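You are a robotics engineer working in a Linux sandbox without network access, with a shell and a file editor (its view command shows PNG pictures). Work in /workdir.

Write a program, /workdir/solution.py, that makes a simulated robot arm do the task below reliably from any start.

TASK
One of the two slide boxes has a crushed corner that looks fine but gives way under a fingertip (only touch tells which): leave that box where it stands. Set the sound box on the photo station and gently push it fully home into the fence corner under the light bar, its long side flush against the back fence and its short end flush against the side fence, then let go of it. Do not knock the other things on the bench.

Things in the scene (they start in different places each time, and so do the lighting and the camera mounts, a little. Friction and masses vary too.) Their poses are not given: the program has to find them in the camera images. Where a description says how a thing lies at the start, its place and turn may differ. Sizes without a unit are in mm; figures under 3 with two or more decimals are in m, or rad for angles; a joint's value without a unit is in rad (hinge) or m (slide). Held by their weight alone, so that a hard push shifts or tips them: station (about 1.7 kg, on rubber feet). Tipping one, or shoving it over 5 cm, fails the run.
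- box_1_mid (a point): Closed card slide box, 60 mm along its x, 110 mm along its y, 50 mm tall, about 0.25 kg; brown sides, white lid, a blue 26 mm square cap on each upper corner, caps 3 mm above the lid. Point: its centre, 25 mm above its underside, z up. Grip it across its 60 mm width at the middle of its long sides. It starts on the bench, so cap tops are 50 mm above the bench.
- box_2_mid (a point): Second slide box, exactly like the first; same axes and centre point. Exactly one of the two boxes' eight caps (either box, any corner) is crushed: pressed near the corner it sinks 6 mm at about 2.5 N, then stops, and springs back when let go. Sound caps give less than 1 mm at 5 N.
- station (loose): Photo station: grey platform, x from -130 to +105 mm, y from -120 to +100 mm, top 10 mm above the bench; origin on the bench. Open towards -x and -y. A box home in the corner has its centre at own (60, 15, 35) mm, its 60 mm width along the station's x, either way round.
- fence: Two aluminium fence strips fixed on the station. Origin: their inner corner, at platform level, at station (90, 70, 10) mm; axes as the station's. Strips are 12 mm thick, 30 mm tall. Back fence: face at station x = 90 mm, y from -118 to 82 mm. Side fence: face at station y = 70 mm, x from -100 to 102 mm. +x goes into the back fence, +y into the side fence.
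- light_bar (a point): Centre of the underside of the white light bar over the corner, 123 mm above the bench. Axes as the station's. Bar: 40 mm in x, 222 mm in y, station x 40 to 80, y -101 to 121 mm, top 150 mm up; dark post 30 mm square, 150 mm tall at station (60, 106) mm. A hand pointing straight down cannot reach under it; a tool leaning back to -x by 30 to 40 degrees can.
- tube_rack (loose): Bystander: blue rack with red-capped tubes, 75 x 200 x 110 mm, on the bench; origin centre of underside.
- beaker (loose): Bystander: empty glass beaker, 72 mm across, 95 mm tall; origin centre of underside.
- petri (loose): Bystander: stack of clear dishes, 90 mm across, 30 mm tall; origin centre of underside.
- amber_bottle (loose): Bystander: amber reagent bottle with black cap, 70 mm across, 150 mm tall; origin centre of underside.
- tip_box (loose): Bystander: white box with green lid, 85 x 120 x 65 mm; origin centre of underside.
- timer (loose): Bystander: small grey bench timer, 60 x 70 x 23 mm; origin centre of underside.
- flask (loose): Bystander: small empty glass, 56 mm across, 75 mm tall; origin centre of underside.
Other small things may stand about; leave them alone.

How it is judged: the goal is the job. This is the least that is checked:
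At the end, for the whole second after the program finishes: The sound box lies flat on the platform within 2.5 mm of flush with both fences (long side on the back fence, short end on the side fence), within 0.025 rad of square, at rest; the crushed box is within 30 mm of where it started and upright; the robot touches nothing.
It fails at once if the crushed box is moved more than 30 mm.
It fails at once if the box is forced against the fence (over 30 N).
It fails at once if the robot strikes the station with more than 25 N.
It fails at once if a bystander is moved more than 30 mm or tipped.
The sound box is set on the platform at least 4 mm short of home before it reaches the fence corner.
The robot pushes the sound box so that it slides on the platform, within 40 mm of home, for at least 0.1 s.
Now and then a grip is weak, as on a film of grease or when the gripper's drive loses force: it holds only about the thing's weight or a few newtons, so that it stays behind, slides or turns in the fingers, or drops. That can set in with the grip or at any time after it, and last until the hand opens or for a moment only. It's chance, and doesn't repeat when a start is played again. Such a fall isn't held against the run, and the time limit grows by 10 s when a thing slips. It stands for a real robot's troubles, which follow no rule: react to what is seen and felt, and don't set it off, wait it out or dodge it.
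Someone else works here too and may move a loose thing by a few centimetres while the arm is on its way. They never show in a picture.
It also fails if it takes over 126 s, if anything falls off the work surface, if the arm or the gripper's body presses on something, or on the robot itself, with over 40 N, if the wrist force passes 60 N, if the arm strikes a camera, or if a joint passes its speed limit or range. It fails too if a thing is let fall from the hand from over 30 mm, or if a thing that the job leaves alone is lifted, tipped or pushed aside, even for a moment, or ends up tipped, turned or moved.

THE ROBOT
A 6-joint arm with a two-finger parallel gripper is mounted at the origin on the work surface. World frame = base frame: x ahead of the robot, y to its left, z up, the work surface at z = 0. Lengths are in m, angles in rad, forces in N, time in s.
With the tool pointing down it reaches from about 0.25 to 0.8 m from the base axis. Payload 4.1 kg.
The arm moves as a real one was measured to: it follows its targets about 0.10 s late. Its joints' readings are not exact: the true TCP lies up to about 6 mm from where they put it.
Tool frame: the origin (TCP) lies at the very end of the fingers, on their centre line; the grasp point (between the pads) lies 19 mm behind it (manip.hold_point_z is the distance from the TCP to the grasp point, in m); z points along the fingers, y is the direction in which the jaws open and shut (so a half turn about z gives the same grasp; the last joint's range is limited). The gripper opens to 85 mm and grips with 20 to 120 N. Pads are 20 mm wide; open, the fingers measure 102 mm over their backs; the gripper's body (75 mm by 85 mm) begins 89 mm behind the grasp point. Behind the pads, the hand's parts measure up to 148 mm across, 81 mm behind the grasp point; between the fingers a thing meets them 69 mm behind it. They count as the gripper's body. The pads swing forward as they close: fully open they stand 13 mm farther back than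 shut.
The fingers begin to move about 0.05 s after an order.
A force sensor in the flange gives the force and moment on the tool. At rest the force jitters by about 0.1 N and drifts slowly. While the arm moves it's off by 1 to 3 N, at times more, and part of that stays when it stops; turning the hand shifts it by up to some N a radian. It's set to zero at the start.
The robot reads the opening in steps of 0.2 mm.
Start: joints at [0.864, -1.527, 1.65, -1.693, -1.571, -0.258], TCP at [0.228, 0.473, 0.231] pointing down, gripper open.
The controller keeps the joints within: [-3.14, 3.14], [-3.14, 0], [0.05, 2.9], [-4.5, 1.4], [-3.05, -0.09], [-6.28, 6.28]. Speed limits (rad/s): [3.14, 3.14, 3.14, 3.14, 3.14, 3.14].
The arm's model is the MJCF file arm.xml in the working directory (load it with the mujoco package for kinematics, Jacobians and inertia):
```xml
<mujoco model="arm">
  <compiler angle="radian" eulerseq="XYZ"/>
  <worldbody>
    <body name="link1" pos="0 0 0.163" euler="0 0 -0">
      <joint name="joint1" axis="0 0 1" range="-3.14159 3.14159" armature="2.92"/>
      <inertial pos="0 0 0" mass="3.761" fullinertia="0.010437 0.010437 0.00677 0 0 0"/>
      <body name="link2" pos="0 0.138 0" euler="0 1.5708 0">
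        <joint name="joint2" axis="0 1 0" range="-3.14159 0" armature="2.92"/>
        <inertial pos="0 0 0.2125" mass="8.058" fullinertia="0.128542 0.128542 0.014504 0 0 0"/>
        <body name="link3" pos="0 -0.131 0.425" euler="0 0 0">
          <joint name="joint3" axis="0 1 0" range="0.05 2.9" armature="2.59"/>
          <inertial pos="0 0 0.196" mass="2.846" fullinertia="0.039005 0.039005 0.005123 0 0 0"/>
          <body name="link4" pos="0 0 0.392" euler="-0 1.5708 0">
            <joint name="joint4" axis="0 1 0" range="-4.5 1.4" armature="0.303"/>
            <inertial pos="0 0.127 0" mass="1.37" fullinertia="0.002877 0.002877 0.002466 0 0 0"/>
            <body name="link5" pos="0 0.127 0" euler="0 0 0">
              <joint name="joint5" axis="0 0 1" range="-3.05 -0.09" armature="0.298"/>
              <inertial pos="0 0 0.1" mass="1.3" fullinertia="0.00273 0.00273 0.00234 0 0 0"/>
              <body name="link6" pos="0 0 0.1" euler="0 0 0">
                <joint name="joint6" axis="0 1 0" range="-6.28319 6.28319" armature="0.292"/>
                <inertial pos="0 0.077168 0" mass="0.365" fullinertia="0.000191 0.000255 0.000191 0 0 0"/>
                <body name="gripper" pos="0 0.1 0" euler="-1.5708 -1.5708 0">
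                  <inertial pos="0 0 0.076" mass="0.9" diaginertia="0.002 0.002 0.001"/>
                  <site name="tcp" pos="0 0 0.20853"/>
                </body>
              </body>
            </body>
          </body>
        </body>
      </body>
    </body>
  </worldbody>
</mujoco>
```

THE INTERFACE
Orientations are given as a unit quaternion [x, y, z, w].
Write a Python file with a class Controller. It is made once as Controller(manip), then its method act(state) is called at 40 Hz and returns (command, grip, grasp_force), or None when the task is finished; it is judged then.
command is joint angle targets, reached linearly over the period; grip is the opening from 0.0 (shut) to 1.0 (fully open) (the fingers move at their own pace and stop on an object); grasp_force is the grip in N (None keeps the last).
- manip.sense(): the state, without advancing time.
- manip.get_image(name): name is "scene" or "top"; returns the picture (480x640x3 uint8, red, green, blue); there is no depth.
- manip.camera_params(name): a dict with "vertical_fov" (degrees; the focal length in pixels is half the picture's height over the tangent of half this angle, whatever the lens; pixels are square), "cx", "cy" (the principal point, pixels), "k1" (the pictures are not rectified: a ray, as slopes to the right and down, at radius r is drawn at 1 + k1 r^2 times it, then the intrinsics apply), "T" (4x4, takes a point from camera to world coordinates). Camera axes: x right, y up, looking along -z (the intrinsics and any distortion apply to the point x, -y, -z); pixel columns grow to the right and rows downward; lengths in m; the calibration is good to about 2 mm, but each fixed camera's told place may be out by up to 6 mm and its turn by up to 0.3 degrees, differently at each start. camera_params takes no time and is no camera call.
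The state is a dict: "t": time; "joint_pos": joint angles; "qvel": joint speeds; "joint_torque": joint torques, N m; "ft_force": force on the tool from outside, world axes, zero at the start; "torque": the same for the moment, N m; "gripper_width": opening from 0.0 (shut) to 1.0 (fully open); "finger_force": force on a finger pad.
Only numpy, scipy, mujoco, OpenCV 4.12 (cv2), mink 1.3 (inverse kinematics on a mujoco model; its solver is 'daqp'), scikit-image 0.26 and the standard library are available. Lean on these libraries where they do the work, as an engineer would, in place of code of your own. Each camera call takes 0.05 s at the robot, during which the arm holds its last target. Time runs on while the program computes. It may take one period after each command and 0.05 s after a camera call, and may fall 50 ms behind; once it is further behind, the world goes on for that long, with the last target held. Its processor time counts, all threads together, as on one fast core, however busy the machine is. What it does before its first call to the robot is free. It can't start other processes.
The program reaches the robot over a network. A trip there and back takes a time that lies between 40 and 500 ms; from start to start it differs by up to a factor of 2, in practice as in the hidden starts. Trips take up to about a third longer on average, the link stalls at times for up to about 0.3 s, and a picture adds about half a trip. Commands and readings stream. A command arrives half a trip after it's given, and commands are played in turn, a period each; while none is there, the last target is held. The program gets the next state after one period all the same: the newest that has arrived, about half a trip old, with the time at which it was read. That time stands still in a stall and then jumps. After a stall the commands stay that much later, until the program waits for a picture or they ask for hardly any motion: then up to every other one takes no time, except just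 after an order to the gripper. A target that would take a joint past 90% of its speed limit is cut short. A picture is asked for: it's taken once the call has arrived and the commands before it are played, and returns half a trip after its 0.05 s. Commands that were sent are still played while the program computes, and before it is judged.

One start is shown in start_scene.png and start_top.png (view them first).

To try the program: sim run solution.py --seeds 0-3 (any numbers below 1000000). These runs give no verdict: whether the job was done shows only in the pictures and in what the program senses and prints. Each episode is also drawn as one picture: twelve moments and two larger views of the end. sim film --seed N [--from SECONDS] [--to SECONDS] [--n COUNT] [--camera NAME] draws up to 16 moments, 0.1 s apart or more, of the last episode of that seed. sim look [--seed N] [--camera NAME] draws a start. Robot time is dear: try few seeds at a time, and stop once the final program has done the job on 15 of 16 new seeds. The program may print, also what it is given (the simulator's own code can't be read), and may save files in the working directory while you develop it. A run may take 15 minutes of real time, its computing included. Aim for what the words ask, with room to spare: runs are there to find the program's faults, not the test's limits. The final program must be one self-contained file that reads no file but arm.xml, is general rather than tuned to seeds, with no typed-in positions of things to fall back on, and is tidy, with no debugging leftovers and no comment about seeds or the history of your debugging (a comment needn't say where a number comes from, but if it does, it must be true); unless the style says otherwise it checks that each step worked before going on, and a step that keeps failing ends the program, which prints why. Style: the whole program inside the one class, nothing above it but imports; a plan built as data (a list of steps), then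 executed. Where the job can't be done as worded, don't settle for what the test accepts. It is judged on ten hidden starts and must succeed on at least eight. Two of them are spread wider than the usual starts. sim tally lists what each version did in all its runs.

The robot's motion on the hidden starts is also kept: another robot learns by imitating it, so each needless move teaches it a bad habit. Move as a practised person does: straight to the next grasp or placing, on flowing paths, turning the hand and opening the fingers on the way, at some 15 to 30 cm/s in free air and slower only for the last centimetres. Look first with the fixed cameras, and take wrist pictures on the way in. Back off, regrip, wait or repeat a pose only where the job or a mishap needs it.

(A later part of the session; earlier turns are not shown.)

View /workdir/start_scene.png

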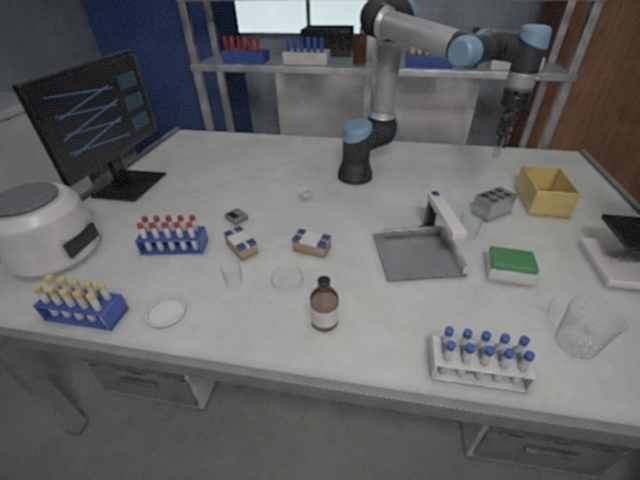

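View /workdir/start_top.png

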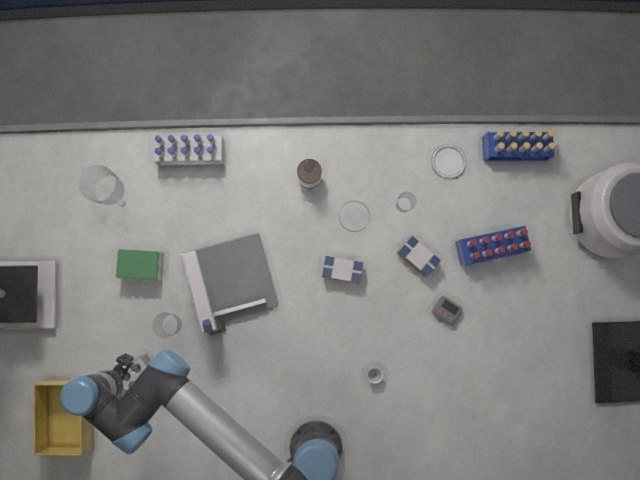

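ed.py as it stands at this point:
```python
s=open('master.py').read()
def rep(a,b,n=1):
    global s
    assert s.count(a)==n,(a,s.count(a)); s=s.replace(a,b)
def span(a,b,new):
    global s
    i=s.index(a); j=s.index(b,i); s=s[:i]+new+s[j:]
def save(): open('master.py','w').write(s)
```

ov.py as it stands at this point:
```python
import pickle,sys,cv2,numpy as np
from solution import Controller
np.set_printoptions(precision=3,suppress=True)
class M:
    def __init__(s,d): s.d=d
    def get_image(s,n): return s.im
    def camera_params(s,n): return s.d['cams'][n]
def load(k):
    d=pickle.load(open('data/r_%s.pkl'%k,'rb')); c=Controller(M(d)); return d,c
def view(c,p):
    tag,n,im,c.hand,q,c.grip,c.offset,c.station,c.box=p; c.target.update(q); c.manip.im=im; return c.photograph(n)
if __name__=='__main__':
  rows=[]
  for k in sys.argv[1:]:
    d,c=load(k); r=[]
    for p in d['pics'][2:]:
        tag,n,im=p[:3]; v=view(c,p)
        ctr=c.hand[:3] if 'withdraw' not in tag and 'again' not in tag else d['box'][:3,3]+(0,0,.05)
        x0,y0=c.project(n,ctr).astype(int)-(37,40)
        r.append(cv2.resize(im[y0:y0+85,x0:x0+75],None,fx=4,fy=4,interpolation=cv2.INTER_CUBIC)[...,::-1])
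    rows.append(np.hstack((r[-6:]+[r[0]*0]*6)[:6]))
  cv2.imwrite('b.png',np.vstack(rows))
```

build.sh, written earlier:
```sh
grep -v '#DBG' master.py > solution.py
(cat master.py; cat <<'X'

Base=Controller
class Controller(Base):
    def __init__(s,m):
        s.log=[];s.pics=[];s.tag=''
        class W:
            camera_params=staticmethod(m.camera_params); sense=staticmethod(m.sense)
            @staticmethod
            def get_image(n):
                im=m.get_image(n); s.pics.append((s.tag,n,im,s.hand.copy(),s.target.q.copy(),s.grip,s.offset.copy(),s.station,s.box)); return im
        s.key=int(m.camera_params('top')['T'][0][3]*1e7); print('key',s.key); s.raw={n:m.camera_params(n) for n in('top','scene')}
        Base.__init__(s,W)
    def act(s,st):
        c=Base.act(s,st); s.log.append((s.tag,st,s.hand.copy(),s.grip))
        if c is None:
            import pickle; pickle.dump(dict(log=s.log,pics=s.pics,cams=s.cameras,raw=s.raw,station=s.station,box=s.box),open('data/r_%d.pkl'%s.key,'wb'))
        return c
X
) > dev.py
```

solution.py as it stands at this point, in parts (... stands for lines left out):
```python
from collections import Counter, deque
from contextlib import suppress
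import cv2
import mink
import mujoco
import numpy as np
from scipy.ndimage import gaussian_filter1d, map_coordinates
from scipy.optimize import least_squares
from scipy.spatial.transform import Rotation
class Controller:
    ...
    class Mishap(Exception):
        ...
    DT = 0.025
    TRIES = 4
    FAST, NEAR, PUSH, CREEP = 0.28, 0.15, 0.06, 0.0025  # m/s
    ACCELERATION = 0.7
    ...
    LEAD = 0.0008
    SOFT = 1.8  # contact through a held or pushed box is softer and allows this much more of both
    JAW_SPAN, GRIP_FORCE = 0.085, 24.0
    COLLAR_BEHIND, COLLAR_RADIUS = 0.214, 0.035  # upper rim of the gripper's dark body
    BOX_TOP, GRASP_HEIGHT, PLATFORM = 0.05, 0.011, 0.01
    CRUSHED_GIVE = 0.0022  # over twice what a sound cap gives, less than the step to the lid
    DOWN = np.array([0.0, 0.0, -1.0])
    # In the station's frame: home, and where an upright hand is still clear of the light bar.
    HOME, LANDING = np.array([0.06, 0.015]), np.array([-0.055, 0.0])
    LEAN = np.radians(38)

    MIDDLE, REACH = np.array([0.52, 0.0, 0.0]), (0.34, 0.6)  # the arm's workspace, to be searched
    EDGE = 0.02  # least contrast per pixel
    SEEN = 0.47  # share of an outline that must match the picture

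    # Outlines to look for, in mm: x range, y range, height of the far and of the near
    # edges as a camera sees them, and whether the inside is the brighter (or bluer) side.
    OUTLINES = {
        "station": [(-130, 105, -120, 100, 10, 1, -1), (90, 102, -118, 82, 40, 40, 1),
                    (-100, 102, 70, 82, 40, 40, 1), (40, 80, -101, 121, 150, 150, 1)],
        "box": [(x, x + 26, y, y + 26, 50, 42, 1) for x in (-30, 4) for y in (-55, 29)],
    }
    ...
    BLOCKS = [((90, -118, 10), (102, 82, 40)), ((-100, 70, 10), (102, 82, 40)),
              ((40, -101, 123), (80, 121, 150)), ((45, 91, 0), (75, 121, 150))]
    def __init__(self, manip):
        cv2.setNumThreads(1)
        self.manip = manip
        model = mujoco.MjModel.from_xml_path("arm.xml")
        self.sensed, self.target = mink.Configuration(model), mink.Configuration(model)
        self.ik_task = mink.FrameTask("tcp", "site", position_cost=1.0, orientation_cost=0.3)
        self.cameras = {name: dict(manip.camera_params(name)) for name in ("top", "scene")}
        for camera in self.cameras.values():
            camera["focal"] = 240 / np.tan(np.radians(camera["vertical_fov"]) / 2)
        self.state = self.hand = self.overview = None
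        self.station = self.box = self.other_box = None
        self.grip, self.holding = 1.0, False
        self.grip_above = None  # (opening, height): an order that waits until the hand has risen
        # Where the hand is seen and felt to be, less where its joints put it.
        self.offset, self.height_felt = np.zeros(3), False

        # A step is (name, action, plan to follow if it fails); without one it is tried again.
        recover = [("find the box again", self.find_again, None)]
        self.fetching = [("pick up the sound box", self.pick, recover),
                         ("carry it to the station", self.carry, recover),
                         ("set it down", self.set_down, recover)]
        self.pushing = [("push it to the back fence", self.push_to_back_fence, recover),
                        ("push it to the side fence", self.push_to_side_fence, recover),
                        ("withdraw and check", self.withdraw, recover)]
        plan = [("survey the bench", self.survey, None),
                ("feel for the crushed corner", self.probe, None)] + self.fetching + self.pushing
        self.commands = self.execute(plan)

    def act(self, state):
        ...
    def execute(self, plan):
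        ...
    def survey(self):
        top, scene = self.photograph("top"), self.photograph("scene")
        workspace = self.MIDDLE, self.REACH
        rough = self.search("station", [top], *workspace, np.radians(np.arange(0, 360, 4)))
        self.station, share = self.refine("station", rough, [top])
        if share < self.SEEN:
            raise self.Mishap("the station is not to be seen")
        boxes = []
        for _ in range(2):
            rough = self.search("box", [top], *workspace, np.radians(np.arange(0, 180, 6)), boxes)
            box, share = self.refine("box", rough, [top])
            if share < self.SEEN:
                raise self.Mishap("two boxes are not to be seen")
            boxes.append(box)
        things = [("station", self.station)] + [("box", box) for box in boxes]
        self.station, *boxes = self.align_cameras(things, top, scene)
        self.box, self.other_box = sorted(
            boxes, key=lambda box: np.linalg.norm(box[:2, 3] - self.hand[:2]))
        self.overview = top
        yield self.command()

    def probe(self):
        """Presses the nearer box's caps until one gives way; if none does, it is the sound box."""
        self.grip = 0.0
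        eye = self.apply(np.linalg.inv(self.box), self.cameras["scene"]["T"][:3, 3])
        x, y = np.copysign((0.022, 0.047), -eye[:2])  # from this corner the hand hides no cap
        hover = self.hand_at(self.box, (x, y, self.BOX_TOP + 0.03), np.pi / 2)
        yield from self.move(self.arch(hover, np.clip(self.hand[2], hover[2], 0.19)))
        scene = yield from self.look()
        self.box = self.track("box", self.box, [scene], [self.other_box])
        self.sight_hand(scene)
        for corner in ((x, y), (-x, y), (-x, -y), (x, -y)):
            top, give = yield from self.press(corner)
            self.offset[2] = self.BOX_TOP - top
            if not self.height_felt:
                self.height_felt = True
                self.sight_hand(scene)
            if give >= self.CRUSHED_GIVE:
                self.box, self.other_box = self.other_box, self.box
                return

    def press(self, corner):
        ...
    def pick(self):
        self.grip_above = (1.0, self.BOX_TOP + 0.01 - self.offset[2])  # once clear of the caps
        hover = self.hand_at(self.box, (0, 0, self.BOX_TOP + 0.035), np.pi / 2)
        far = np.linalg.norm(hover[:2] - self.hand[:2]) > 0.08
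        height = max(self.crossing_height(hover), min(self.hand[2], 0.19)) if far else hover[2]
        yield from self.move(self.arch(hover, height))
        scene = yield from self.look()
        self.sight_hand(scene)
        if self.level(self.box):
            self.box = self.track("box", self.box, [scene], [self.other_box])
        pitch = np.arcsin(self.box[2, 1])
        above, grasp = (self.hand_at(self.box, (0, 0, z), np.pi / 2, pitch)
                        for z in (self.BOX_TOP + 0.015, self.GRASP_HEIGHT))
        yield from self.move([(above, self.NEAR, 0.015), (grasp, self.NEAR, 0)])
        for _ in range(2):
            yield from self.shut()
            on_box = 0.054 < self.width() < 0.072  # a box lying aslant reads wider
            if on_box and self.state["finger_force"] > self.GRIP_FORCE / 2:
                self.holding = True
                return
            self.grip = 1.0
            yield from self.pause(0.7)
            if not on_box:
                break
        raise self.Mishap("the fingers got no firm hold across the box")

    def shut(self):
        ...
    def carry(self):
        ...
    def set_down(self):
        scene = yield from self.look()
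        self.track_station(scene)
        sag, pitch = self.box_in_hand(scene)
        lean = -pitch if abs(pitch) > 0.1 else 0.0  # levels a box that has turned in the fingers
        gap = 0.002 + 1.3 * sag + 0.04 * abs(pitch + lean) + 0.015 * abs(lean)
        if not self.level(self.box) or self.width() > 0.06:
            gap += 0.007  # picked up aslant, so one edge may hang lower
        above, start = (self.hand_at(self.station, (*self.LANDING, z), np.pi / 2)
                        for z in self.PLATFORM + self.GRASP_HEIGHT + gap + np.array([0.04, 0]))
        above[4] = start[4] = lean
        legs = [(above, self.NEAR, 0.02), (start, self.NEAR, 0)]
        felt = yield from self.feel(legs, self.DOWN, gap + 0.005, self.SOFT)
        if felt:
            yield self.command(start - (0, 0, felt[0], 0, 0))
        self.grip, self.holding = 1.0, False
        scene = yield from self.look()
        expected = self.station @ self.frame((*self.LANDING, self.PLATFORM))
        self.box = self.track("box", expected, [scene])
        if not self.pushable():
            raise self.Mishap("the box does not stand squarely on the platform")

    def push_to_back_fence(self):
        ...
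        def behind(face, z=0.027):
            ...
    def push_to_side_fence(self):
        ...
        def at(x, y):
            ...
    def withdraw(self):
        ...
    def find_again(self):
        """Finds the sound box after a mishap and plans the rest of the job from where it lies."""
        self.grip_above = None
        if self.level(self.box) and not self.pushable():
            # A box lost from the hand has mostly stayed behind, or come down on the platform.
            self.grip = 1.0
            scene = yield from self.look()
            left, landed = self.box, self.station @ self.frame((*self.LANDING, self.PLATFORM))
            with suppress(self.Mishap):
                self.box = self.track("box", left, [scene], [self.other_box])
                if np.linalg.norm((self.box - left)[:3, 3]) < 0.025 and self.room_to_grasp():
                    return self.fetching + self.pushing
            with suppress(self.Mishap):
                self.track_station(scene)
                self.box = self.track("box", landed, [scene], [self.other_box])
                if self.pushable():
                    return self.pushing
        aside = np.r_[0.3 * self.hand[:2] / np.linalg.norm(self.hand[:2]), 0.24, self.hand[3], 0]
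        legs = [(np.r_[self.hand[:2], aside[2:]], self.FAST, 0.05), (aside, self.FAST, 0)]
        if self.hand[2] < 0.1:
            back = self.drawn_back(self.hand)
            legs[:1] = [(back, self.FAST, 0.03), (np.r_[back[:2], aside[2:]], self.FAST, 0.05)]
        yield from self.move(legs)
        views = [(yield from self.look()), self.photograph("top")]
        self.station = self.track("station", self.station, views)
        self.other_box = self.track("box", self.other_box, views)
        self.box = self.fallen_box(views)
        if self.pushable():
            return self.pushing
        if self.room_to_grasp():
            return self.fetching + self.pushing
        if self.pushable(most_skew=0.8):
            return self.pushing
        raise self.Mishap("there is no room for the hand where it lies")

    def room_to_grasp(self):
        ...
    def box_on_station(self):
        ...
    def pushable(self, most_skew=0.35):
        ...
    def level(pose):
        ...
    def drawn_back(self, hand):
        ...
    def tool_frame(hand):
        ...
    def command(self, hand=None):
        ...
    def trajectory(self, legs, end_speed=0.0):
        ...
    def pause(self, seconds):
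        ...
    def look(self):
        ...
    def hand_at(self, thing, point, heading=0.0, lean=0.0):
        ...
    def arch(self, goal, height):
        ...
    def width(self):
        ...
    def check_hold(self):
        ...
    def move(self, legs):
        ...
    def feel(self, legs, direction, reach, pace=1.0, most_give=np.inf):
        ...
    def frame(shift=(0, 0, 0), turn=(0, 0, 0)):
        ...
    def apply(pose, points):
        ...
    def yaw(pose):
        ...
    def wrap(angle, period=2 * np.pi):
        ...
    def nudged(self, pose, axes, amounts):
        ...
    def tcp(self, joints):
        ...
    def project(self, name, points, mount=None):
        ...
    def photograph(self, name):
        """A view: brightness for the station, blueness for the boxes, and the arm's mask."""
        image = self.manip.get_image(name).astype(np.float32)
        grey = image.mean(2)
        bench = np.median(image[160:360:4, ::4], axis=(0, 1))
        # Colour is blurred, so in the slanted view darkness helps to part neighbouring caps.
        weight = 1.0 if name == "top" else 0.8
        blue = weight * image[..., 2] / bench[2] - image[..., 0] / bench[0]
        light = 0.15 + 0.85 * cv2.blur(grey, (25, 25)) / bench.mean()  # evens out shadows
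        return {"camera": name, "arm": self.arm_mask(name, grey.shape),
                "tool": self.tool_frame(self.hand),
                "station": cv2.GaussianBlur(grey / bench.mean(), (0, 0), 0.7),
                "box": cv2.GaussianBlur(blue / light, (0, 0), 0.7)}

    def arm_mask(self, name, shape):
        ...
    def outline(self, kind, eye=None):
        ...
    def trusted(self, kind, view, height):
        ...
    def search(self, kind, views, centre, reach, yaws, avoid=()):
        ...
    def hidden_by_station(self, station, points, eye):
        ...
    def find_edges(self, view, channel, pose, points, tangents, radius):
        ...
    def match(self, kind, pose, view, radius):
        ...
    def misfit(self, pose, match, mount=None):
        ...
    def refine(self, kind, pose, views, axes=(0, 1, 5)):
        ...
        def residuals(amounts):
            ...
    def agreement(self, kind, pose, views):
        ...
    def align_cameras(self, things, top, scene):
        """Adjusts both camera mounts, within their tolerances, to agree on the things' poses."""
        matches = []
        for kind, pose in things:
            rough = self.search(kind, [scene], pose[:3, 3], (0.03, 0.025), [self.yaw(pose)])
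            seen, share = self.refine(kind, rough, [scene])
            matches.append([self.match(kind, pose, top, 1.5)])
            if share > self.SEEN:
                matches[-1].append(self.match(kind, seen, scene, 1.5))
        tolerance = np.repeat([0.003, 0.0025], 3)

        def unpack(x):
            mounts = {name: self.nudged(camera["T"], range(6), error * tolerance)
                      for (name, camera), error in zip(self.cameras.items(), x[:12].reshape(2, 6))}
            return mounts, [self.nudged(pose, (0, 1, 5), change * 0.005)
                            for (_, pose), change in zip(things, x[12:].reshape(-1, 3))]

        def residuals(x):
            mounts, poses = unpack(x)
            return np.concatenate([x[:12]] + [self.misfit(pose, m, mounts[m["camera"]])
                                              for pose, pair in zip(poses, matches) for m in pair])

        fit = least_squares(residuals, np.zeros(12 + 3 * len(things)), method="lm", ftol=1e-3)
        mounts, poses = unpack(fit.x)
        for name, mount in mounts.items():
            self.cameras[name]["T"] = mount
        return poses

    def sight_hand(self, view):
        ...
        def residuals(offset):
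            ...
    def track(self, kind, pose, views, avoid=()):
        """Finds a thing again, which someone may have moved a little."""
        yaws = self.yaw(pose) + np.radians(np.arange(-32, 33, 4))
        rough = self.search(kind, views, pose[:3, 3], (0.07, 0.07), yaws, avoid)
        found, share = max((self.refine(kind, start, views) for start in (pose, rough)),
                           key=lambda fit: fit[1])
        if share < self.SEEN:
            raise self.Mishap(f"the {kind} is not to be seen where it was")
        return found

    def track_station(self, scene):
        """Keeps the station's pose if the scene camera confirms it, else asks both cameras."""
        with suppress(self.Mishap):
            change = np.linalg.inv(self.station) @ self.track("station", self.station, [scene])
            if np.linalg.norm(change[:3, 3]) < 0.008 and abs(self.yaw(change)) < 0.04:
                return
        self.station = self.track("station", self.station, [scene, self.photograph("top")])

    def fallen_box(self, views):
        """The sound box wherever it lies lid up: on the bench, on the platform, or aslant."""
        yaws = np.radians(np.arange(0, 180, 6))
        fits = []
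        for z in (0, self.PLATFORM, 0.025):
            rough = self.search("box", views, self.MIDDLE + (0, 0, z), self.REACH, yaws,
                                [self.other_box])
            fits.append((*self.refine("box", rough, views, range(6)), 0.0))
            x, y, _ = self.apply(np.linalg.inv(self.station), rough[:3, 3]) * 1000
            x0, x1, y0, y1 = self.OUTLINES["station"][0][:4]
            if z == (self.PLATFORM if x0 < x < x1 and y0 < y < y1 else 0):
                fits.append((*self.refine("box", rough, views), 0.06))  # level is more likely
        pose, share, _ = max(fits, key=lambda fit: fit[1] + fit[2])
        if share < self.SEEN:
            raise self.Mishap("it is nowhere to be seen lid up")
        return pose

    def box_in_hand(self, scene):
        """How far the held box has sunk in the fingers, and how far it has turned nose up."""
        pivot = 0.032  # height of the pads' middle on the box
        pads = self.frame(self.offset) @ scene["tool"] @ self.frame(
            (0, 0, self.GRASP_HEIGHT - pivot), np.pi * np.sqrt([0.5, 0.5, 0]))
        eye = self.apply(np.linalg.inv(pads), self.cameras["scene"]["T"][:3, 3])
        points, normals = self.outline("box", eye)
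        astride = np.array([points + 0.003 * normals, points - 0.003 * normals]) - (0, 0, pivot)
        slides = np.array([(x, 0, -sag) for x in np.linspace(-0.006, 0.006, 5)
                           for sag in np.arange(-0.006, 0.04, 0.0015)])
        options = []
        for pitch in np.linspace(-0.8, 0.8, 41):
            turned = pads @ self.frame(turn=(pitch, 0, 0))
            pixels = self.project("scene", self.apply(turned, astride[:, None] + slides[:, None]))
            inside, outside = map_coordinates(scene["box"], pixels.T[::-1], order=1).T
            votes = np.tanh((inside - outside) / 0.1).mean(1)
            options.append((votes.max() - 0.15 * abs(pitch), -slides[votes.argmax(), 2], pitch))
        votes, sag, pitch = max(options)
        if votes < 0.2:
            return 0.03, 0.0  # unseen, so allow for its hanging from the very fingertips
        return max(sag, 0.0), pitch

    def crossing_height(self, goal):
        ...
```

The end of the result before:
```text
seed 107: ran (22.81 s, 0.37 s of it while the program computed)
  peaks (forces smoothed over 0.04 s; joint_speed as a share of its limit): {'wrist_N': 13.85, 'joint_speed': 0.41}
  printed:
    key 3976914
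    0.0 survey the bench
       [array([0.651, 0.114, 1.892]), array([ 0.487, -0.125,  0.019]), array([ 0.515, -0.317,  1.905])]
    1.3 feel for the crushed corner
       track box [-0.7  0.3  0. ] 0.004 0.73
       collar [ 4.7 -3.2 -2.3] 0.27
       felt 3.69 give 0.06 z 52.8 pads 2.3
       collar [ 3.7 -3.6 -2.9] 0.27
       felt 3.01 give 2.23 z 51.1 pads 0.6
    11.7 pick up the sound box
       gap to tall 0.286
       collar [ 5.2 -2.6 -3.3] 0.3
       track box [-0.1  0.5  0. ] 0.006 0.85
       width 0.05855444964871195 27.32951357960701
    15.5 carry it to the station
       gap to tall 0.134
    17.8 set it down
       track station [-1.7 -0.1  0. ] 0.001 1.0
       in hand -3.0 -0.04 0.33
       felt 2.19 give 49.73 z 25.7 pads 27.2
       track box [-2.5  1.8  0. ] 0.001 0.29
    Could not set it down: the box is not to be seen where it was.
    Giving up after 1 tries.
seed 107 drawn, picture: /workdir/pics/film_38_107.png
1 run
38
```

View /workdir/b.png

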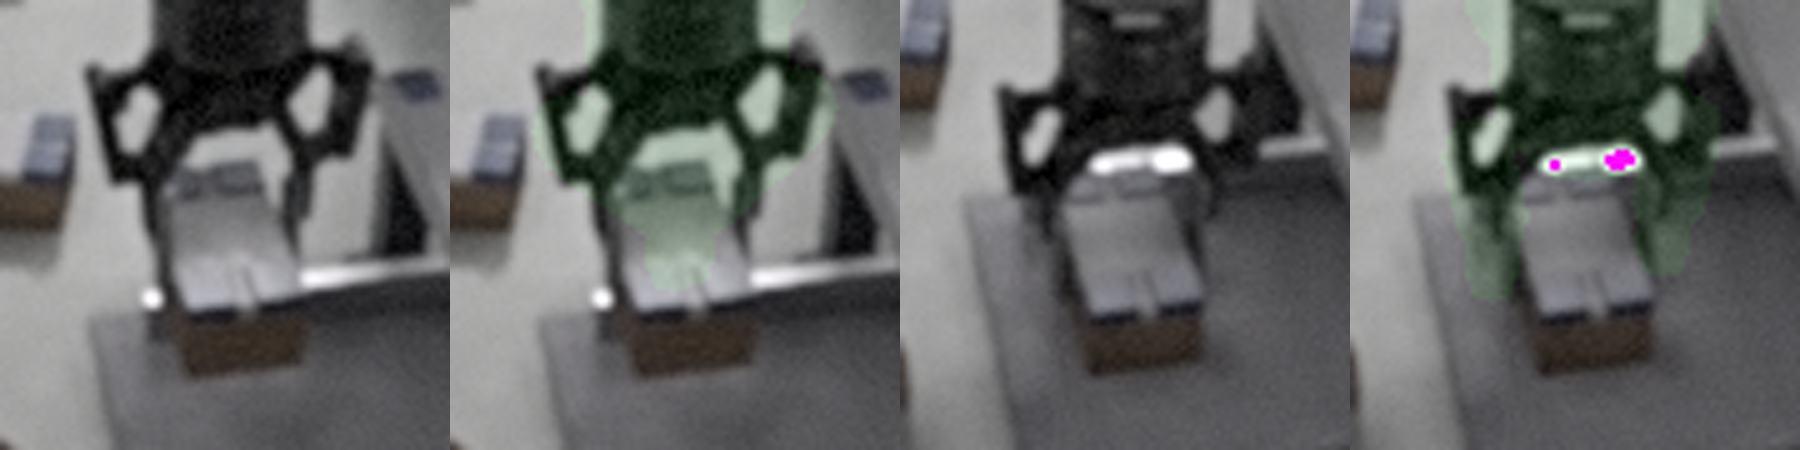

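```bash
cd /workdir; python - <<'E'
from ed import *
rep('''            rough = self.search("box", [top], *workspace, np.radians(np.arange(0, 180, 6)), boxes)
            box, share = self.refine("box", rough, [top])
            if share < self.SEEN:
                raise self.Mishap("two boxes are not to be seen")
            boxes.append(box)
''','''            for view in (top, scene):  # glare can bleach the caps in one of them
                rough = self.search("box", [view], *workspace, self.BOX_YAWS, boxes)
                box, share = self.refine("box", rough, [view])
                if share > self.PLAINLY_SEEN:
                    boxes.append(box)
                    break
            else:
                raise self.Mishap("two boxes are not to be seen")
''')
rep("    SEEN = 0.47  # share","    BOX_YAWS = np.radians(np.arange(0, 180, 6))\n    SEEN, PLAINLY_SEEN = 0.47, 0.56  # share")
rep('''        yaws = np.radians(np.arange(0, 180, 6))
        fits = []''','''        fits = []''')
rep("self.REACH, yaws,","self.REACH, self.BOX_YAWS,")
rep("        self.overview = top\n","        self.overview, self.reference = top, (scene, boxes)\n")
rep("self.overview = None","self.overview = self.reference = None")
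rep("        self.box = self.fallen_box(views)\n","        self.box = self.fallen_box(views)\n        self.reference = views[0], [self.box]\n")
rep('self.box = self.track("box", self.box, [scene], [self.other_box])','self.track_box(scene)',2)
rep('self.box = self.track("box", left, [scene], [self.other_box])','self.track_box(scene)')
rep('''        expected = self.station @ self.frame((*self.LANDING, self.PLATFORM))
        self.box = self.track("box", expected, [scene])
''','''        self.box = self.station @ self.frame((*self.LANDING, self.PLATFORM))
        try:
            self.box = self.track("box", self.box, [scene])
        except self.Mishap:
            if not felt:  # a box that was felt to touch down need not be seen as well
                raise
''')
rep('''"tool": self.tool_frame(self.hand),''','''"image": image, "tool": self.tool_frame(self.hand),''')
rep('''        if share < self.SEEN:
            raise self.Mishap(f"the {kind}''','''        if max(self.agreement(kind, found, [view]) for view in views) < self.SEEN:
            raise self.Mishap(f"the {kind}''')
rep('''        found, share = max((self.refine(kind, start, views) for start in (pose, rough)),
                           key=lambda fit: fit[1])
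''','''        found, _ = max((self.refine(kind, start, views) for start in (pose, rough)),
                       key=lambda fit: fit[1])
        share = _  #DBG
''')
rep("    def track_station(",'''    def track_box(self, scene):
        """Follows the box by its caps or, where glare bleaches them, by its earlier picture."""
        with suppress(self.Mishap):
            self.box = self.track("box", self.box, [scene], [self.other_box])
            return
        earlier, poses = self.reference
        pose = min(poses, key=lambda pose: np.linalg.norm((pose - self.box)[:3, 3]))
        corners = self.project("scene", self.apply(
            pose, [(x, y, z) for x in (-0.03, 0.03) for y in (-0.055, 0.055) for z in (0, 0.05)]))
        size, middle = np.ptp(corners, axis=0).astype(int) + 4, corners.mean(0).tolist()
        margin, zoom = 24, 3
        window, patch = (
            cv2.resize(cv2.getRectSubPix(view["image"], extent.tolist(), middle), None,
                       fx=zoom, fy=zoom)
            for view, extent in ((scene, size + 2 * margin), (earlier, size)))
        _, likeness, _, peak = cv2.minMaxLoc(cv2.matchTemplate(window, patch, cv2.TM_CCOEFF_NORMED))
        print('   likeness', round(likeness,2), end=' ')  #DBG
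        if likeness < 0.65:
            raise self.Mishap("the box is not to be seen where it was")
        centre = self.apply(pose, (0, 0, self.BOX_TOP / 2))
        pixel = self.project("scene", centre) + np.array(peak) / zoom - margin
        shift = least_squares(lambda xy: self.project("scene", centre + (*xy, 0)) - pixel, (0, 0)).x
        self.box = self.frame((*shift, 0)) @ pose

    def track_station(''')
rep("        if votes < 0.2:\n","        if votes < (0.35 if abs(pitch) > 0.1 else 0.2):\n")
rep('''            matches.append([self.match(kind, pose, top, 1.5)])
            if share > self.SEEN:
                matches[-1].append(self.match(kind, seen, scene, 1.5))
''','''            matches.append([self.match(kind, fit, view, 1.5)
                            for fit, view in ((pose, top), (seen, scene))
                            if self.agreement(kind, fit, [view]) > self.SEEN])
''')
rep("seen, share = self.refine(kind, rough, [scene])","seen, _ = self.refine(kind, rough, [scene])")
save()
E
sh build.sh; awk 'length>100' solution.py; cat > nc.py <<'E'
import glob,master,io,contextlib; from ov import *
for f in sorted(glob.glob('data/r_*')):
    d=pickle.load(open(f,'rb')); d['cams']=d['raw']; P=d['pics']
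    def start(top):
        m=M(d); c=master.Controller(m); m.get_image=lambda n:P[1][2] if n=='scene' else top
        with contextlib.redirect_stdout(io.StringIO()): c.act(d['log'][0][1])
        del m.get_image; return c
    c=start(P[0][2]); st,bs=c.station,[c.box,c.other_box]
    im=P[0][2].copy(); u=c.project('top',bs[0][:3,3]+(0,0,.05)).astype(int); cv2.circle(im,u.tolist(),25,(170,170,170),-1); c2=start(im)
    print(f[7:-4],'top-blind',(c2.box-c.box)[:2,3].round(4)*1e3,end='')
    for p in P[2:4]:
        v=view(c,p); c.other_box=max(bs,key=lambda b:np.linalg.norm((b-c.box)[:3,3]))
        with contextlib.redirect_stdout(io.StringIO()): t=c.track('box',c.box,[v],[c.other_box])
        def no(*a): raise c.Mishap()
        c.track=no
        try: c.track_box(v); print((c.box-t)[:2,3].round(4)*1e3,end='')
        except c.Mishap: print('FAIL',end='')
        del c.track
    b=c.box; v=view(c,[p for p in P if p[1]=='scene'][-1]); c.box=b; c.track=no
    try: c.track_box(v); print('gone: FOUND',(c.box-b)[:2,3])
    except c.Mishap: print('gone ok')
E
python nc.py
```

```text
Traceback (most recent call last):
  File "/workdir/nc.py", line 10, in <module>
    print(f[7:-4],'top-blind',(c2.box-c.box)[:2,3].round(4)*1e3,end='')
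                               ~~~~~~^~~~~~
TypeError: unsupported operand type(s) for -: 'NoneType' and 'float'
```

```bash
cd /workdir; python - <<'E'
import glob; from ov import *
for f in sorted(glob.glob('data/r_*')):
    d=pickle.load(open(f,'rb')); d['cams']=d['raw']; P=d['pics']
    m=M(d); c=Controller(m); m.get_image=lambda n:P[n=='scene'][2]; c.act(d['log'][0][1]); v=c.reference[0]
    r=c.search('box',[v],c.MIDDLE,c.REACH,c.BOX_YAWS,[c.other_box]); b,s=c.refine('box',r,[v]); print(f,b[:2,3],c.box[:2,3],round(s,2))
E
```

```text
data/r_3910614.pkl [0.825 0.383] [ 0.475 -0.08 ] 0.44
data/r_3942651.pkl [0.821 0.431] [ 0.471 -0.146] 0.38
data/r_3953212.pkl [0.822 0.423] [ 0.454 -0.134] 0.4
data/r_3976914.pkl [0.829 0.382] [ 0.487 -0.125] 0.38
data/r_4012267.pkl [0.821 0.344] [ 0.569 -0.104] 0.38
data/r_4016838.pkl [0.822 0.383] [ 0.571 -0.107] 0.42
data/r_4042184.pkl [ 0.527 -0.146] [ 0.527 -0.147] 0.75
data/r_4046310.pkl [ 0.518 -0.144] [ 0.518 -0.145] 0.71
data/r_4051749.pkl [0.823 0.388] [ 0.462 -0.152] 0.42
data/r_4056945.pkl [0.819 0.353] [ 0.459 -0.127] 0.42
data/r_4117711.pkl [ 0.558 -0.15 ] [ 0.558 -0.15 ] 0.73
data/r_4138530.pkl [0.829 0.379] [ 0.446 -0.155] 0.38
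data/r_4149198.pkl [0.826 0.391] [ 0.433 -0.044] 0.4
data/r_4187242.pkl [0.824 0.391] [ 0.418 -0.077] 0.5
data/r_4254199.pkl [0.821 0.434] [ 0.608 -0.023] 0.44
data/r_4262180.pkl [0.827 0.378] [ 0.507 -0.111] 0.48
data/r_4285524.pkl [0.819 0.386] [ 0.401 -0.098] 0.4
data/r_4310718.pkl [0.825 0.436] [ 0.471 -0.15 ] 0.42
data/r_4313850.pkl [0.825 0.43 ] [ 0.506 -0.225] 0.42
data/r_4322772.pkl [ 0.465 -0.06 ] [ 0.467 -0.061] 0.88
```

```bash
cd /workdir; python - <<'E'
from ed import *
span("        boxes = []\n","        things = [",'''        boxes = []
        for _ in range(2):
            boxes.append(self.standing_box([top, scene], boxes))
''')
rep('''        workspace = self.MIDDLE, self.REACH
        rough = self.search("station", [top], *workspace, np.radians(np.arange(0, 360, 4)))
''','''        yaws = np.radians(np.arange(0, 360, 4))
        rough = self.search("station", [top], self.MIDDLE, self.REACH, yaws)
''')
rep("    def fallen_box(",'''    def standing_box(self, views, known):
        """A further box on the bench, from the first view in which glare leaves it plain."""
        for view in views:
            passed = list(known)
            for _ in range(8):
                rough = self.search("box", [view], self.MIDDLE, self.REACH, self.BOX_YAWS, passed)
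                box, share = self.refine("box", rough, [view])
                if share > self.PLAINLY_SEEN:
                    return box
                passed.append(rough)
        raise self.Mishap("two boxes are not to be seen")

    def fallen_box(''')
rep('''        fits = []
        for z in (0, self.PLATFORM, 0.025):
            rough = self.search("box", views, self.MIDDLE + (0, 0, z), self.REACH, self.BOX_YAWS,
                                [self.other_box])
''','''        ends = np.array([pose[:2, 3] for pose in (self.station, *self.reference[1])])
        middle, reach = (ends.min(0) + ends.max(0)) / 2, np.ptp(ends, axis=0) / 2 + 0.14
        fits = []
        for z in (0, self.PLATFORM, 0.025):
            rough = self.search("box", views, (*middle, z), reach, self.BOX_YAWS, [self.other_box])
''')
rep("The sound box wherever it lies lid up: on the bench, on the platform, or aslant.","The sound box, lid up along its way: on the bench, on the platform, or aslant.")
save()
E
sh build.sh; awk 'length>100' solution.py; python nc.py
```

```text
3910614 top-blind [ 1.5 -1.3]   likeness 0.99 [-1.2  0.8]   likeness 0.99 [-0.2  0.2]   likeness 0.98 gone: FOUND [-0.002  0.003]
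3942651 top-blind [ 0.3 -0.6]   likeness 0.97 [0.  0.2]   likeness 0.94 [ 0.4 -0.2]   likeness 0.55 gone ok
3953212 top-blind [-0.2 -1.6]   likeness 0.98 [-0.8  1.2]   likeness 0.97 [-0.8 -0.8]   likeness 0.54 gone ok
3976914 top-blind [-0.6 -0.2]   likeness 0.98 [-1.  -0.7]   likeness 1.0 [ 0.1 -0.5]   likeness 0.72 gone: FOUND [0.114 0.019]
4012267 top-blind [-1.7 -0.7]   likeness 0.98 [-0.6 -0.3]   likeness 0.95 [-0.3 -0.3]   likeness 0.51 gone ok
4016838 top-blind [-0.7 -0.9]   likeness 1.0 [ 0.7 -0.1]   likeness 0.95 [-0.1  0.2]   likeness 0.52 gone ok
4042184 top-blind [0.2 0.5]   likeness 0.98 [-0.2 -0.4]   likeness 0.95 [1. 0.]   likeness 0.36 gone ok
4046310 top-blind [1.  1.5]   likeness 0.95 [-0.1 -0.8]   likeness 0.94 [-1.2 -1.5]   likeness 0.35 gone ok
4051749 top-blind [159.1 -80.2]   likeness 0.94 [-0.9  1.3]   likeness 0.97 [-0.8  0.1]   likeness 0.45 gone ok
4056945 top-blind [-0.5  1.1]   likeness 1.0 [-0.1 -1.1]   likeness 0.97 [-2.1 -1.6]   likeness 0.54 gone ok
4117711 top-blind [0.3 0.1]   likeness 0.96 [-0.2 -0.1]   likeness 0.95 [-0.  -1.3]   likeness 0.4 gone ok
4138530 top-blind [ 1.9 -0.3]   likeness 0.98 [-0.5  0.4]   likeness 0.95 [1.3 0.3]   likeness 0.59 gone ok
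4149198 top-blind [ 0.5 -1.3]   likeness 0.94 [0.  0.1]   likeness 0.94 [-0.7 -0.9]   likeness 0.71 gone: FOUND [-0.006 -0.065]
4187242 top-blind [1.4 0.5]   likeness 0.99 [-0.5 -0. ]   likeness 0.98 [-1.1  0.3]   likeness 0.26 gone ok
4254199 top-blind [ 1.3 -0.4]   likeness 0.96 [-0.5 -0. ]   likeness 0.94 [-1.1 -0.1]   likeness 0.22 gone ok
4262180 top-blind [-1.1 -0.3]   likeness 0.98 [-0.3  0.7]   likeness 0.95 [2.5 0.5]   likeness 0.57 gone ok
4285524 top-blind [0.6 3.1]   likeness 0.98 [-0.1 -0.9]   likeness 0.92 [-1.5 -1.4]   likeness 0.45 gone ok
4310718 top-blind [ 2.3 -0.3]   likeness 0.94 [-0.3 -1. ]   likeness 0.92 [-0.4 -2. ]   likeness 0.52 gone ok
4313850 top-blind [0. 0.]   likeness 0.96 [-0.3  0.5]   likeness 0.97 [-0.2  0.3]   likeness 0.46 gone ok
4322772 top-blind [-2.6  1.5]   likeness 0.98 [ 0.8 -0.7]   likeness 0.96 [ 2.5 -0.5]   likeness 0.35 gone ok
```

```bash
cd /workdir; sed -i 's/likeness < 0.65/likeness < 0.82/' master.py; sh build.sh; sim run solution.py --seeds 107,200-207 | grep -v drawn; ls -t pics | head -9
```

```text
seed 107: ran (37.57 s, 0.42 s of it while the program computed)
  peaks (forces smoothed over 0.04 s; joint_speed as a share of its limit): {'wrist_N': 13.54, 'joint_speed': 0.65}
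  printed:
    The sound box is home in the fence corner.
seed 200: ran (35.84 s, 0.4 s of it while the program computed)
  peaks (forces smoothed over 0.04 s; joint_speed as a share of its limit): {'wrist_N': 18.69, 'joint_speed': 0.53}
  printed:
    The sound box is home in the fence corner.
seed 201: ran (35.22 s, 0.41 s of it while the program computed)
  peaks (forces smoothed over 0.04 s; joint_speed as a share of its limit): {'wrist_N': 20.22, 'joint_speed': 0.51}
  printed:
    The sound box is home in the fence corner.
seed 202: ran (33.97 s, 0.42 s of it while the program computed)
  peaks (forces smoothed over 0.04 s; joint_speed as a share of its limit): {'wrist_N': 16.2, 'joint_speed': 0.63}
  printed:
    The sound box is home in the fence corner.
seed 203: ran (37.36 s, 0.37 s of it while the program computed)
  peaks (forces smoothed over 0.04 s; joint_speed as a share of its limit): {'wrist_N': 14.29, 'joint_speed': 0.53}; upsets: ['box_1 was moved 23 mm at 4.5 s']
  printed:
    The sound box is home in the fence corner.
seed 204: ran (36.13 s, 0.4 s of it while the program computed)
  peaks (forces smoothed over 0.04 s; joint_speed as a share of its limit): {'wrist_N': 17.44, 'joint_speed': 0.53}
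  printed:
    The sound box is home in the fence corner.
seed 205: ran (35.84 s, 0.38 s of it while the program computed)
  peaks (forces smoothed over 0.04 s; joint_speed as a share of its limit): {'wrist_N': 17.7, 'joint_speed': 0.53}; upsets: ['box_1 was moved 21 mm at 3.4 s']
  printed:
    The sound box is home in the fence corner.
seed 206: ran (38.84 s, 0.39 s of it while the program computed)
  peaks (forces smoothed over 0.04 s; joint_speed as a share of its limit): {'wrist_N': 15.39, 'joint_speed': 0.67}; upsets: ['box_1 was moved 22 mm at 11.1 s']
  printed:
    The sound box is home in the fence corner.
seed 207: ran (37.61 s, 0.36 s of it while the program computed)
  peaks (forces smoothed over 0.04 s; joint_speed as a share of its limit): {'wrist_N': 18.31, 'joint_speed': 0.53}; upsets: ['box_1 was moved 16 mm at 4.2 s']
  printed:
    The sound box is home in the fence corner.
9 run
film_47_207.png
film_47_206.png
film_47_205.png
film_47_204.png
film_47_203.png
film_47_202.png
film_47_201.png
film_47_200.png
film_47_107.png
```

```bash
cd /workdir; sim run solution.py --seeds 208-215 | grep -v drawn; python - <<'E'
import cv2,glob,numpy as np
r=[]
for s in range(200,216):
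    im=cv2.imread(glob.glob('pics/film_*_%d.png'%s)[0]); a=np.hstack([im[790:990,120:500],im[850:1050,870:1100]]); cv2.putText(a,str(s),(3,195),0,.6,(0,0,255),2); r.append(a)
r+=[r[0]*0]*2
cv2.imwrite('b.png',np.vstack([np.hstack(r[i:i+3]) for i in range(0,18,3)]))
E
sim film --seed 203 --from 14 --to 37 --n 16 --camera scene
```

View /workdir/b.png

```text
seed 208: ran (33.9 s, 0.39 s of it while the program computed)
  peaks (forces smoothed over 0.04 s; joint_speed as a share of its limit): {'wrist_N': 14.11, 'joint_speed': 0.54}
  printed:
    The sound box is home in the fence corner.
seed 209: ran (38.23 s, 0.39 s of it while the program computed)
  peaks (forces smoothed over 0.04 s; joint_speed as a share of its limit): {'wrist_N': 20.2, 'joint_speed': 0.53}
  printed:
    The sound box is home in the fence corner.
seed 210: ran (35.95 s, 0.39 s of it while the program computed)
  peaks (forces smoothed over 0.04 s; joint_speed as a share of its limit): {'wrist_N': 25.46, 'joint_speed': 0.53}; upsets: ['box_1 was moved 23 mm at 13.6 s']
  printed:
    The sound box is home in the fence corner.
seed 211: ran (39.74 s, 0.4 s of it while the program computed)
  peaks (forces smoothed over 0.04 s; joint_speed as a share of its limit): {'wrist_N': 16.06, 'joint_speed': 0.54}; upsets: ['box_1 was moved 22 mm at 4.2 s']
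  printed:
    The sound box is home in the fence corner.
seed 212: ran (35.74 s, 0.38 s of it while the program computed)
  peaks (forces smoothed over 0.04 s; joint_speed as a share of its limit): {'wrist_N': 19.88, 'joint_speed': 0.54}
  printed:
    The sound box is home in the fence corner.
seed 213: ran (34.5 s, 0.4 s of it while the program computed)
  peaks (forces smoothed over 0.04 s; joint_speed as a share of its limit): {'wrist_N': 15.11, 'joint_speed': 0.54}
  printed:
    The sound box is home in the fence corner.
seed 214: ran (32.53 s, 0.38 s of it while the program computed)
  peaks (forces smoothed over 0.04 s; joint_speed as a share of its limit): {'wrist_N': 13.07, 'joint_speed': 0.55}; upsets: ['box_1 was moved 24 mm at 3.7 s']
  printed:
    The sound box is home in the fence corner.
seed 215: ran (38.03 s, 0.43 s of it while the program computed)
  peaks (forces smoothed over 0.04 s; joint_speed as a share of its limit): {'wrist_N': 19.68, 'joint_speed': 0.66}; upsets: ['box_1 was moved 25 mm at 3.3 s']
  printed:
    The sound box is home in the fence corner.
8 run
picture: /workdir/pics/part_0_203.png
```

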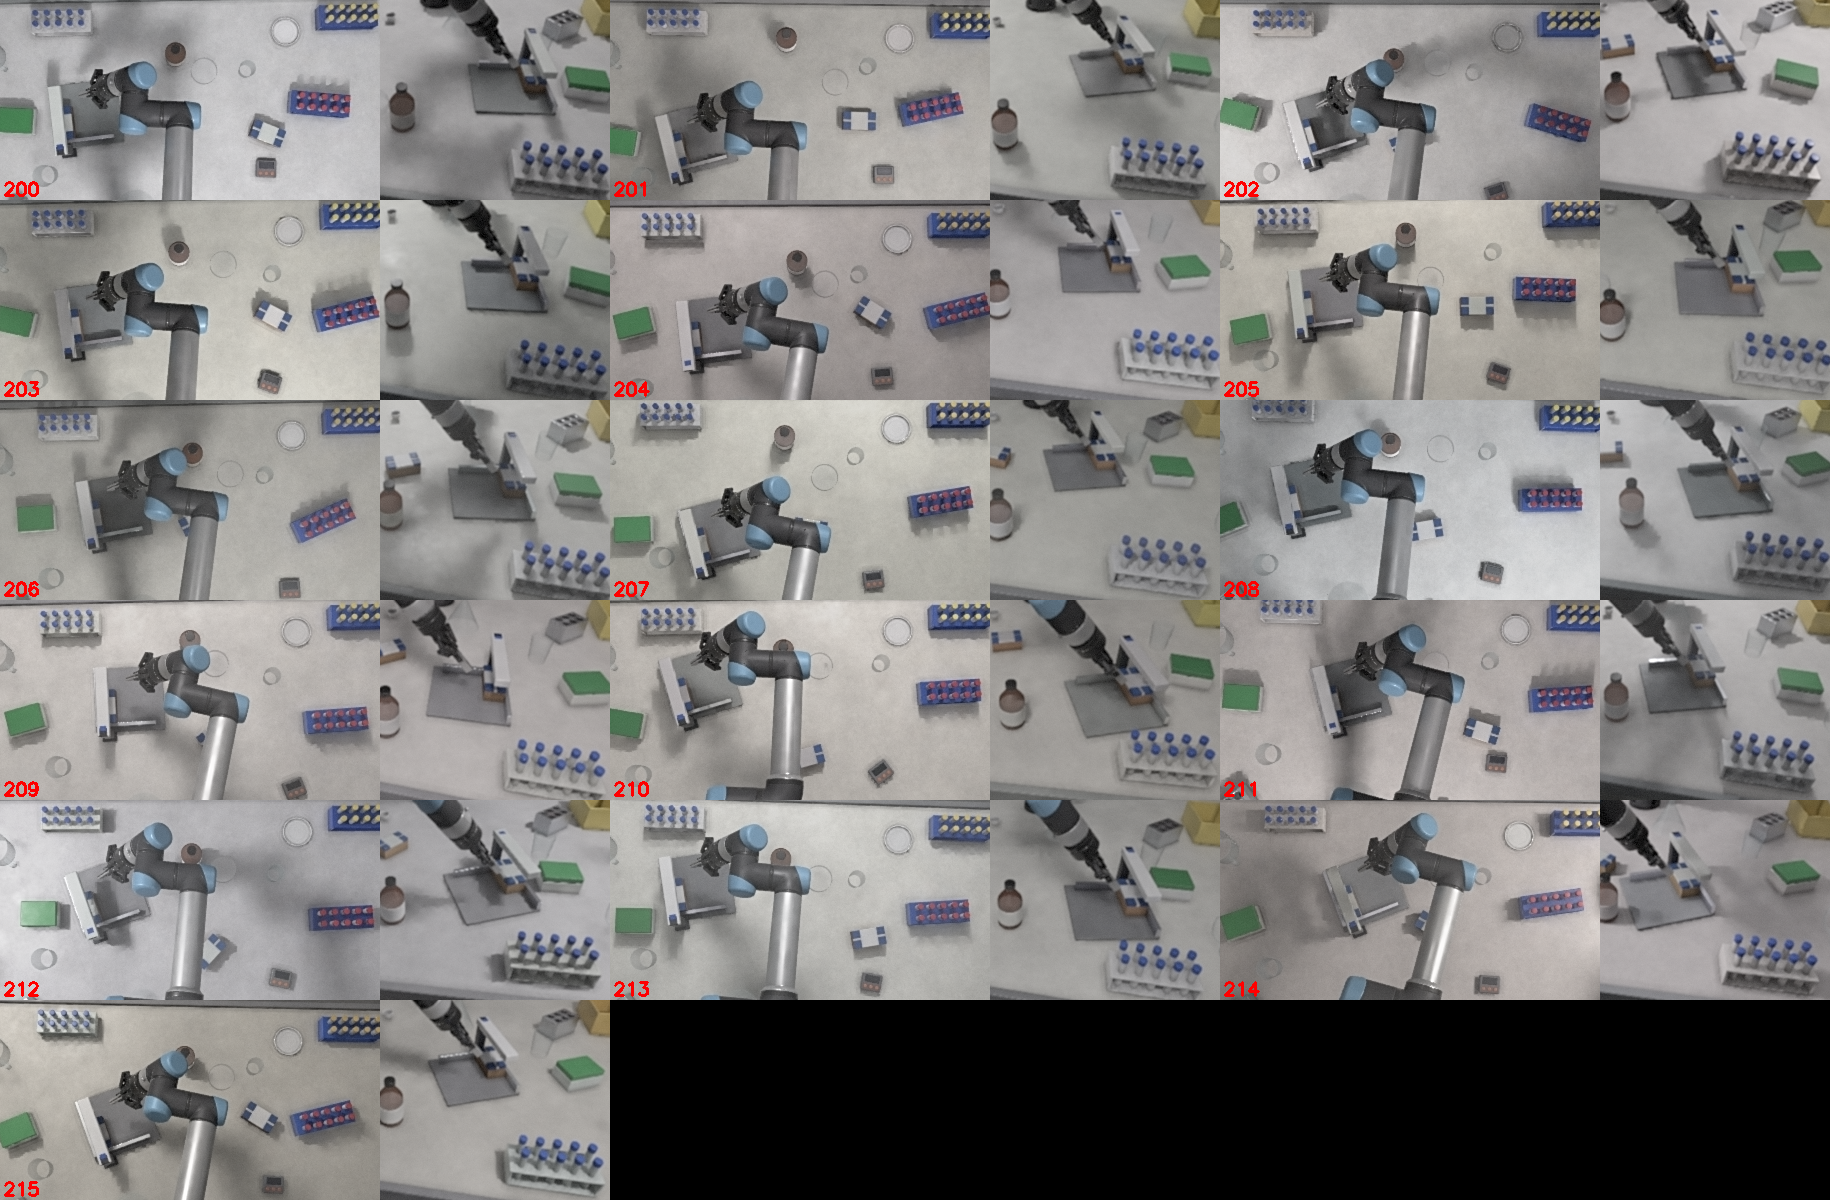

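```bash
cd /workdir; python - <<'E'
import glob; from ov import *
for f in sorted(glob.glob('data/r_*')):
    d=pickle.load(open(f,'rb')); d['cams']=d['raw']; P=d['pics']
    ix=[i for i,p in enumerate(P) if 'again' in p[0] and p[1]=='top']
    if not ix: continue
    m=M(d); c=Controller(m); m.get_image=lambda n:P[n=='scene'][2]; c.act(d['log'][0][1]); del m.get_image
    vs=[view(c,p) for p in P[ix[0]-1:ix[0]+1]]; c.box=c.fallen_box(vs); print(f,c.box[:3,3],'tilt',np.arccos(min(c.box[2,2],1)).round(2),'push',c.pushable(),'room',c.room_to_grasp())
E
grep -nE 'DBG|seed|print|open\(' solution.py; wc -l solution.py; sim tally | tail -30
```

View /workdir/pics/part_0_203.png

```text
data/r_4016838.pkl [0.623 0.051 0.008] tilt 0.27 push False room True
data/r_4051749.pkl [0.623 0.074 0.   ] tilt 0.0 push False room True
data/r_4138530.pkl [0.627 0.128 0.006] tilt 0.17 push False room True
data/r_4149198.pkl [0.566 0.103 0.008] tilt 0.24 push False room True
data/r_4285524.pkl [ 0.4   -0.098  0.   ] tilt 0.0 push False room True
data/r_4322772.pkl [ 0.511 -0.045  0.   ] tilt 0.0 push False room True
104:                print(f"Could not {name}: {mishap}.")
106:                    print(f"Giving up after {self.TRIES} tries.")
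110:        print("The sound box is home in the fence corner.")
829 solution.py
version 1, grab.py: 4 runs, on seeds 0-3; peak wrist force 0 N, highest fall 0 mm, largest shift of a thing to be left alone 0 mm
version 2, exp.py: 3 runs, on seeds 0-2; peak wrist force 32 N, highest fall 0 mm, largest shift of a thing to be left alone 1 mm
version 3, dev.py: 3 runs, on seeds 0-2; peak wrist force 17 N, highest fall 0 mm, largest shift of a thing to be left alone 3 mm
version 4, dev.py: 6 runs, on seeds 3-8; peak wrist force 18 N, highest fall 2 mm, largest shift of a thing to be left alone 2 mm
version 5, audit.py: 4 runs, on seeds 5,7,9-10; peak wrist force 16 N, highest fall 1 mm, largest shift of a thing to be left alone 1 mm
version 6, drop.py: 4 runs, on seeds 11-14; peak wrist force 48 N, highest fall 72 mm, largest shift of a thing to be left alone 4 mm
version 7, dev.py: 1 runs, on seeds 14; peak wrist force 13 N, highest fall 0 mm, largest shift of a thing to be left alone 0 mm
version 8, drop.py: 4 runs, on seeds 15-18; peak wrist force 25 N, highest fall 119 mm, largest shift of a thing to be left alone 0 mm
version 9, solution.py: 8 runs, on seeds 100-107; peak wrist force 17 N, highest fall 0 mm, largest shift of a thing to be left alone 0 mm
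version 10, dev1.py: 1 runs, on seeds 107; peak wrist force 14 N, highest fall 0 mm, largest shift of a thing to be left alone 0 mm
version 11, solution.py as it stands: 17 runs, on seeds 107,200-215; peak wrist force 26 N, highest fall 0 mm, largest shift of a thing to be left alone 0 mm
```

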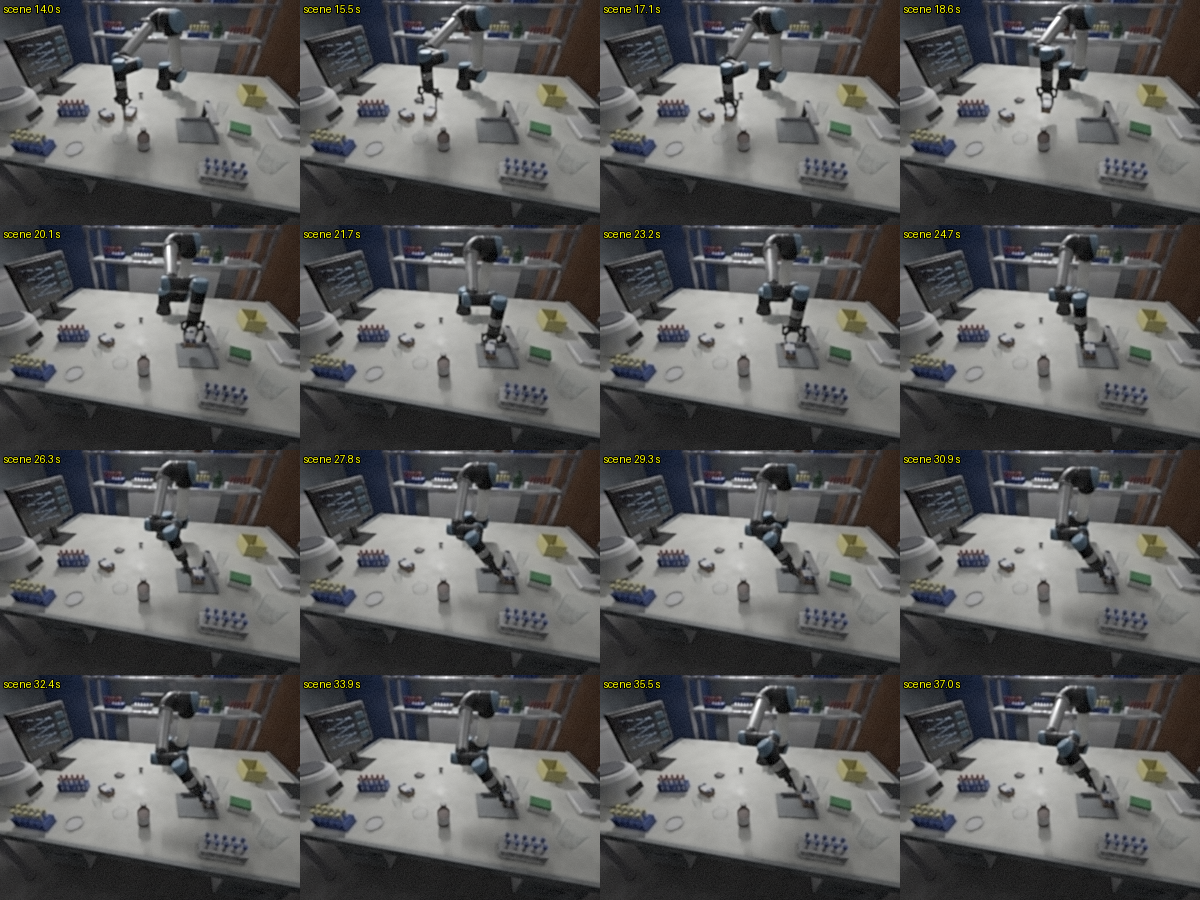

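```bash
cd /workdir; python - <<'E'
from ov import *
d=pickle.load(open('data/r_4285524.pkl','rb')); d['cams']=d['raw']; P=d['pics']
ix=[i for i,p in enumerate(P) if 'again' in p[0] and p[1]=='top']
m=M(d); c=Controller(m); m.get_image=lambda n:P[n=='scene'][2]; c.act(d['log'][0][1]); del m.get_image
c.other_box=c.box
vs=[view(c,p) for p in P[ix[0]-1:ix[0]+1]]; c.box=c.fallen_box(vs); print(np.array(c.box_on_station()),c.pushable(),c.room_to_grasp())
E
```

```text
[0.06  0.024 0.008] False False
```

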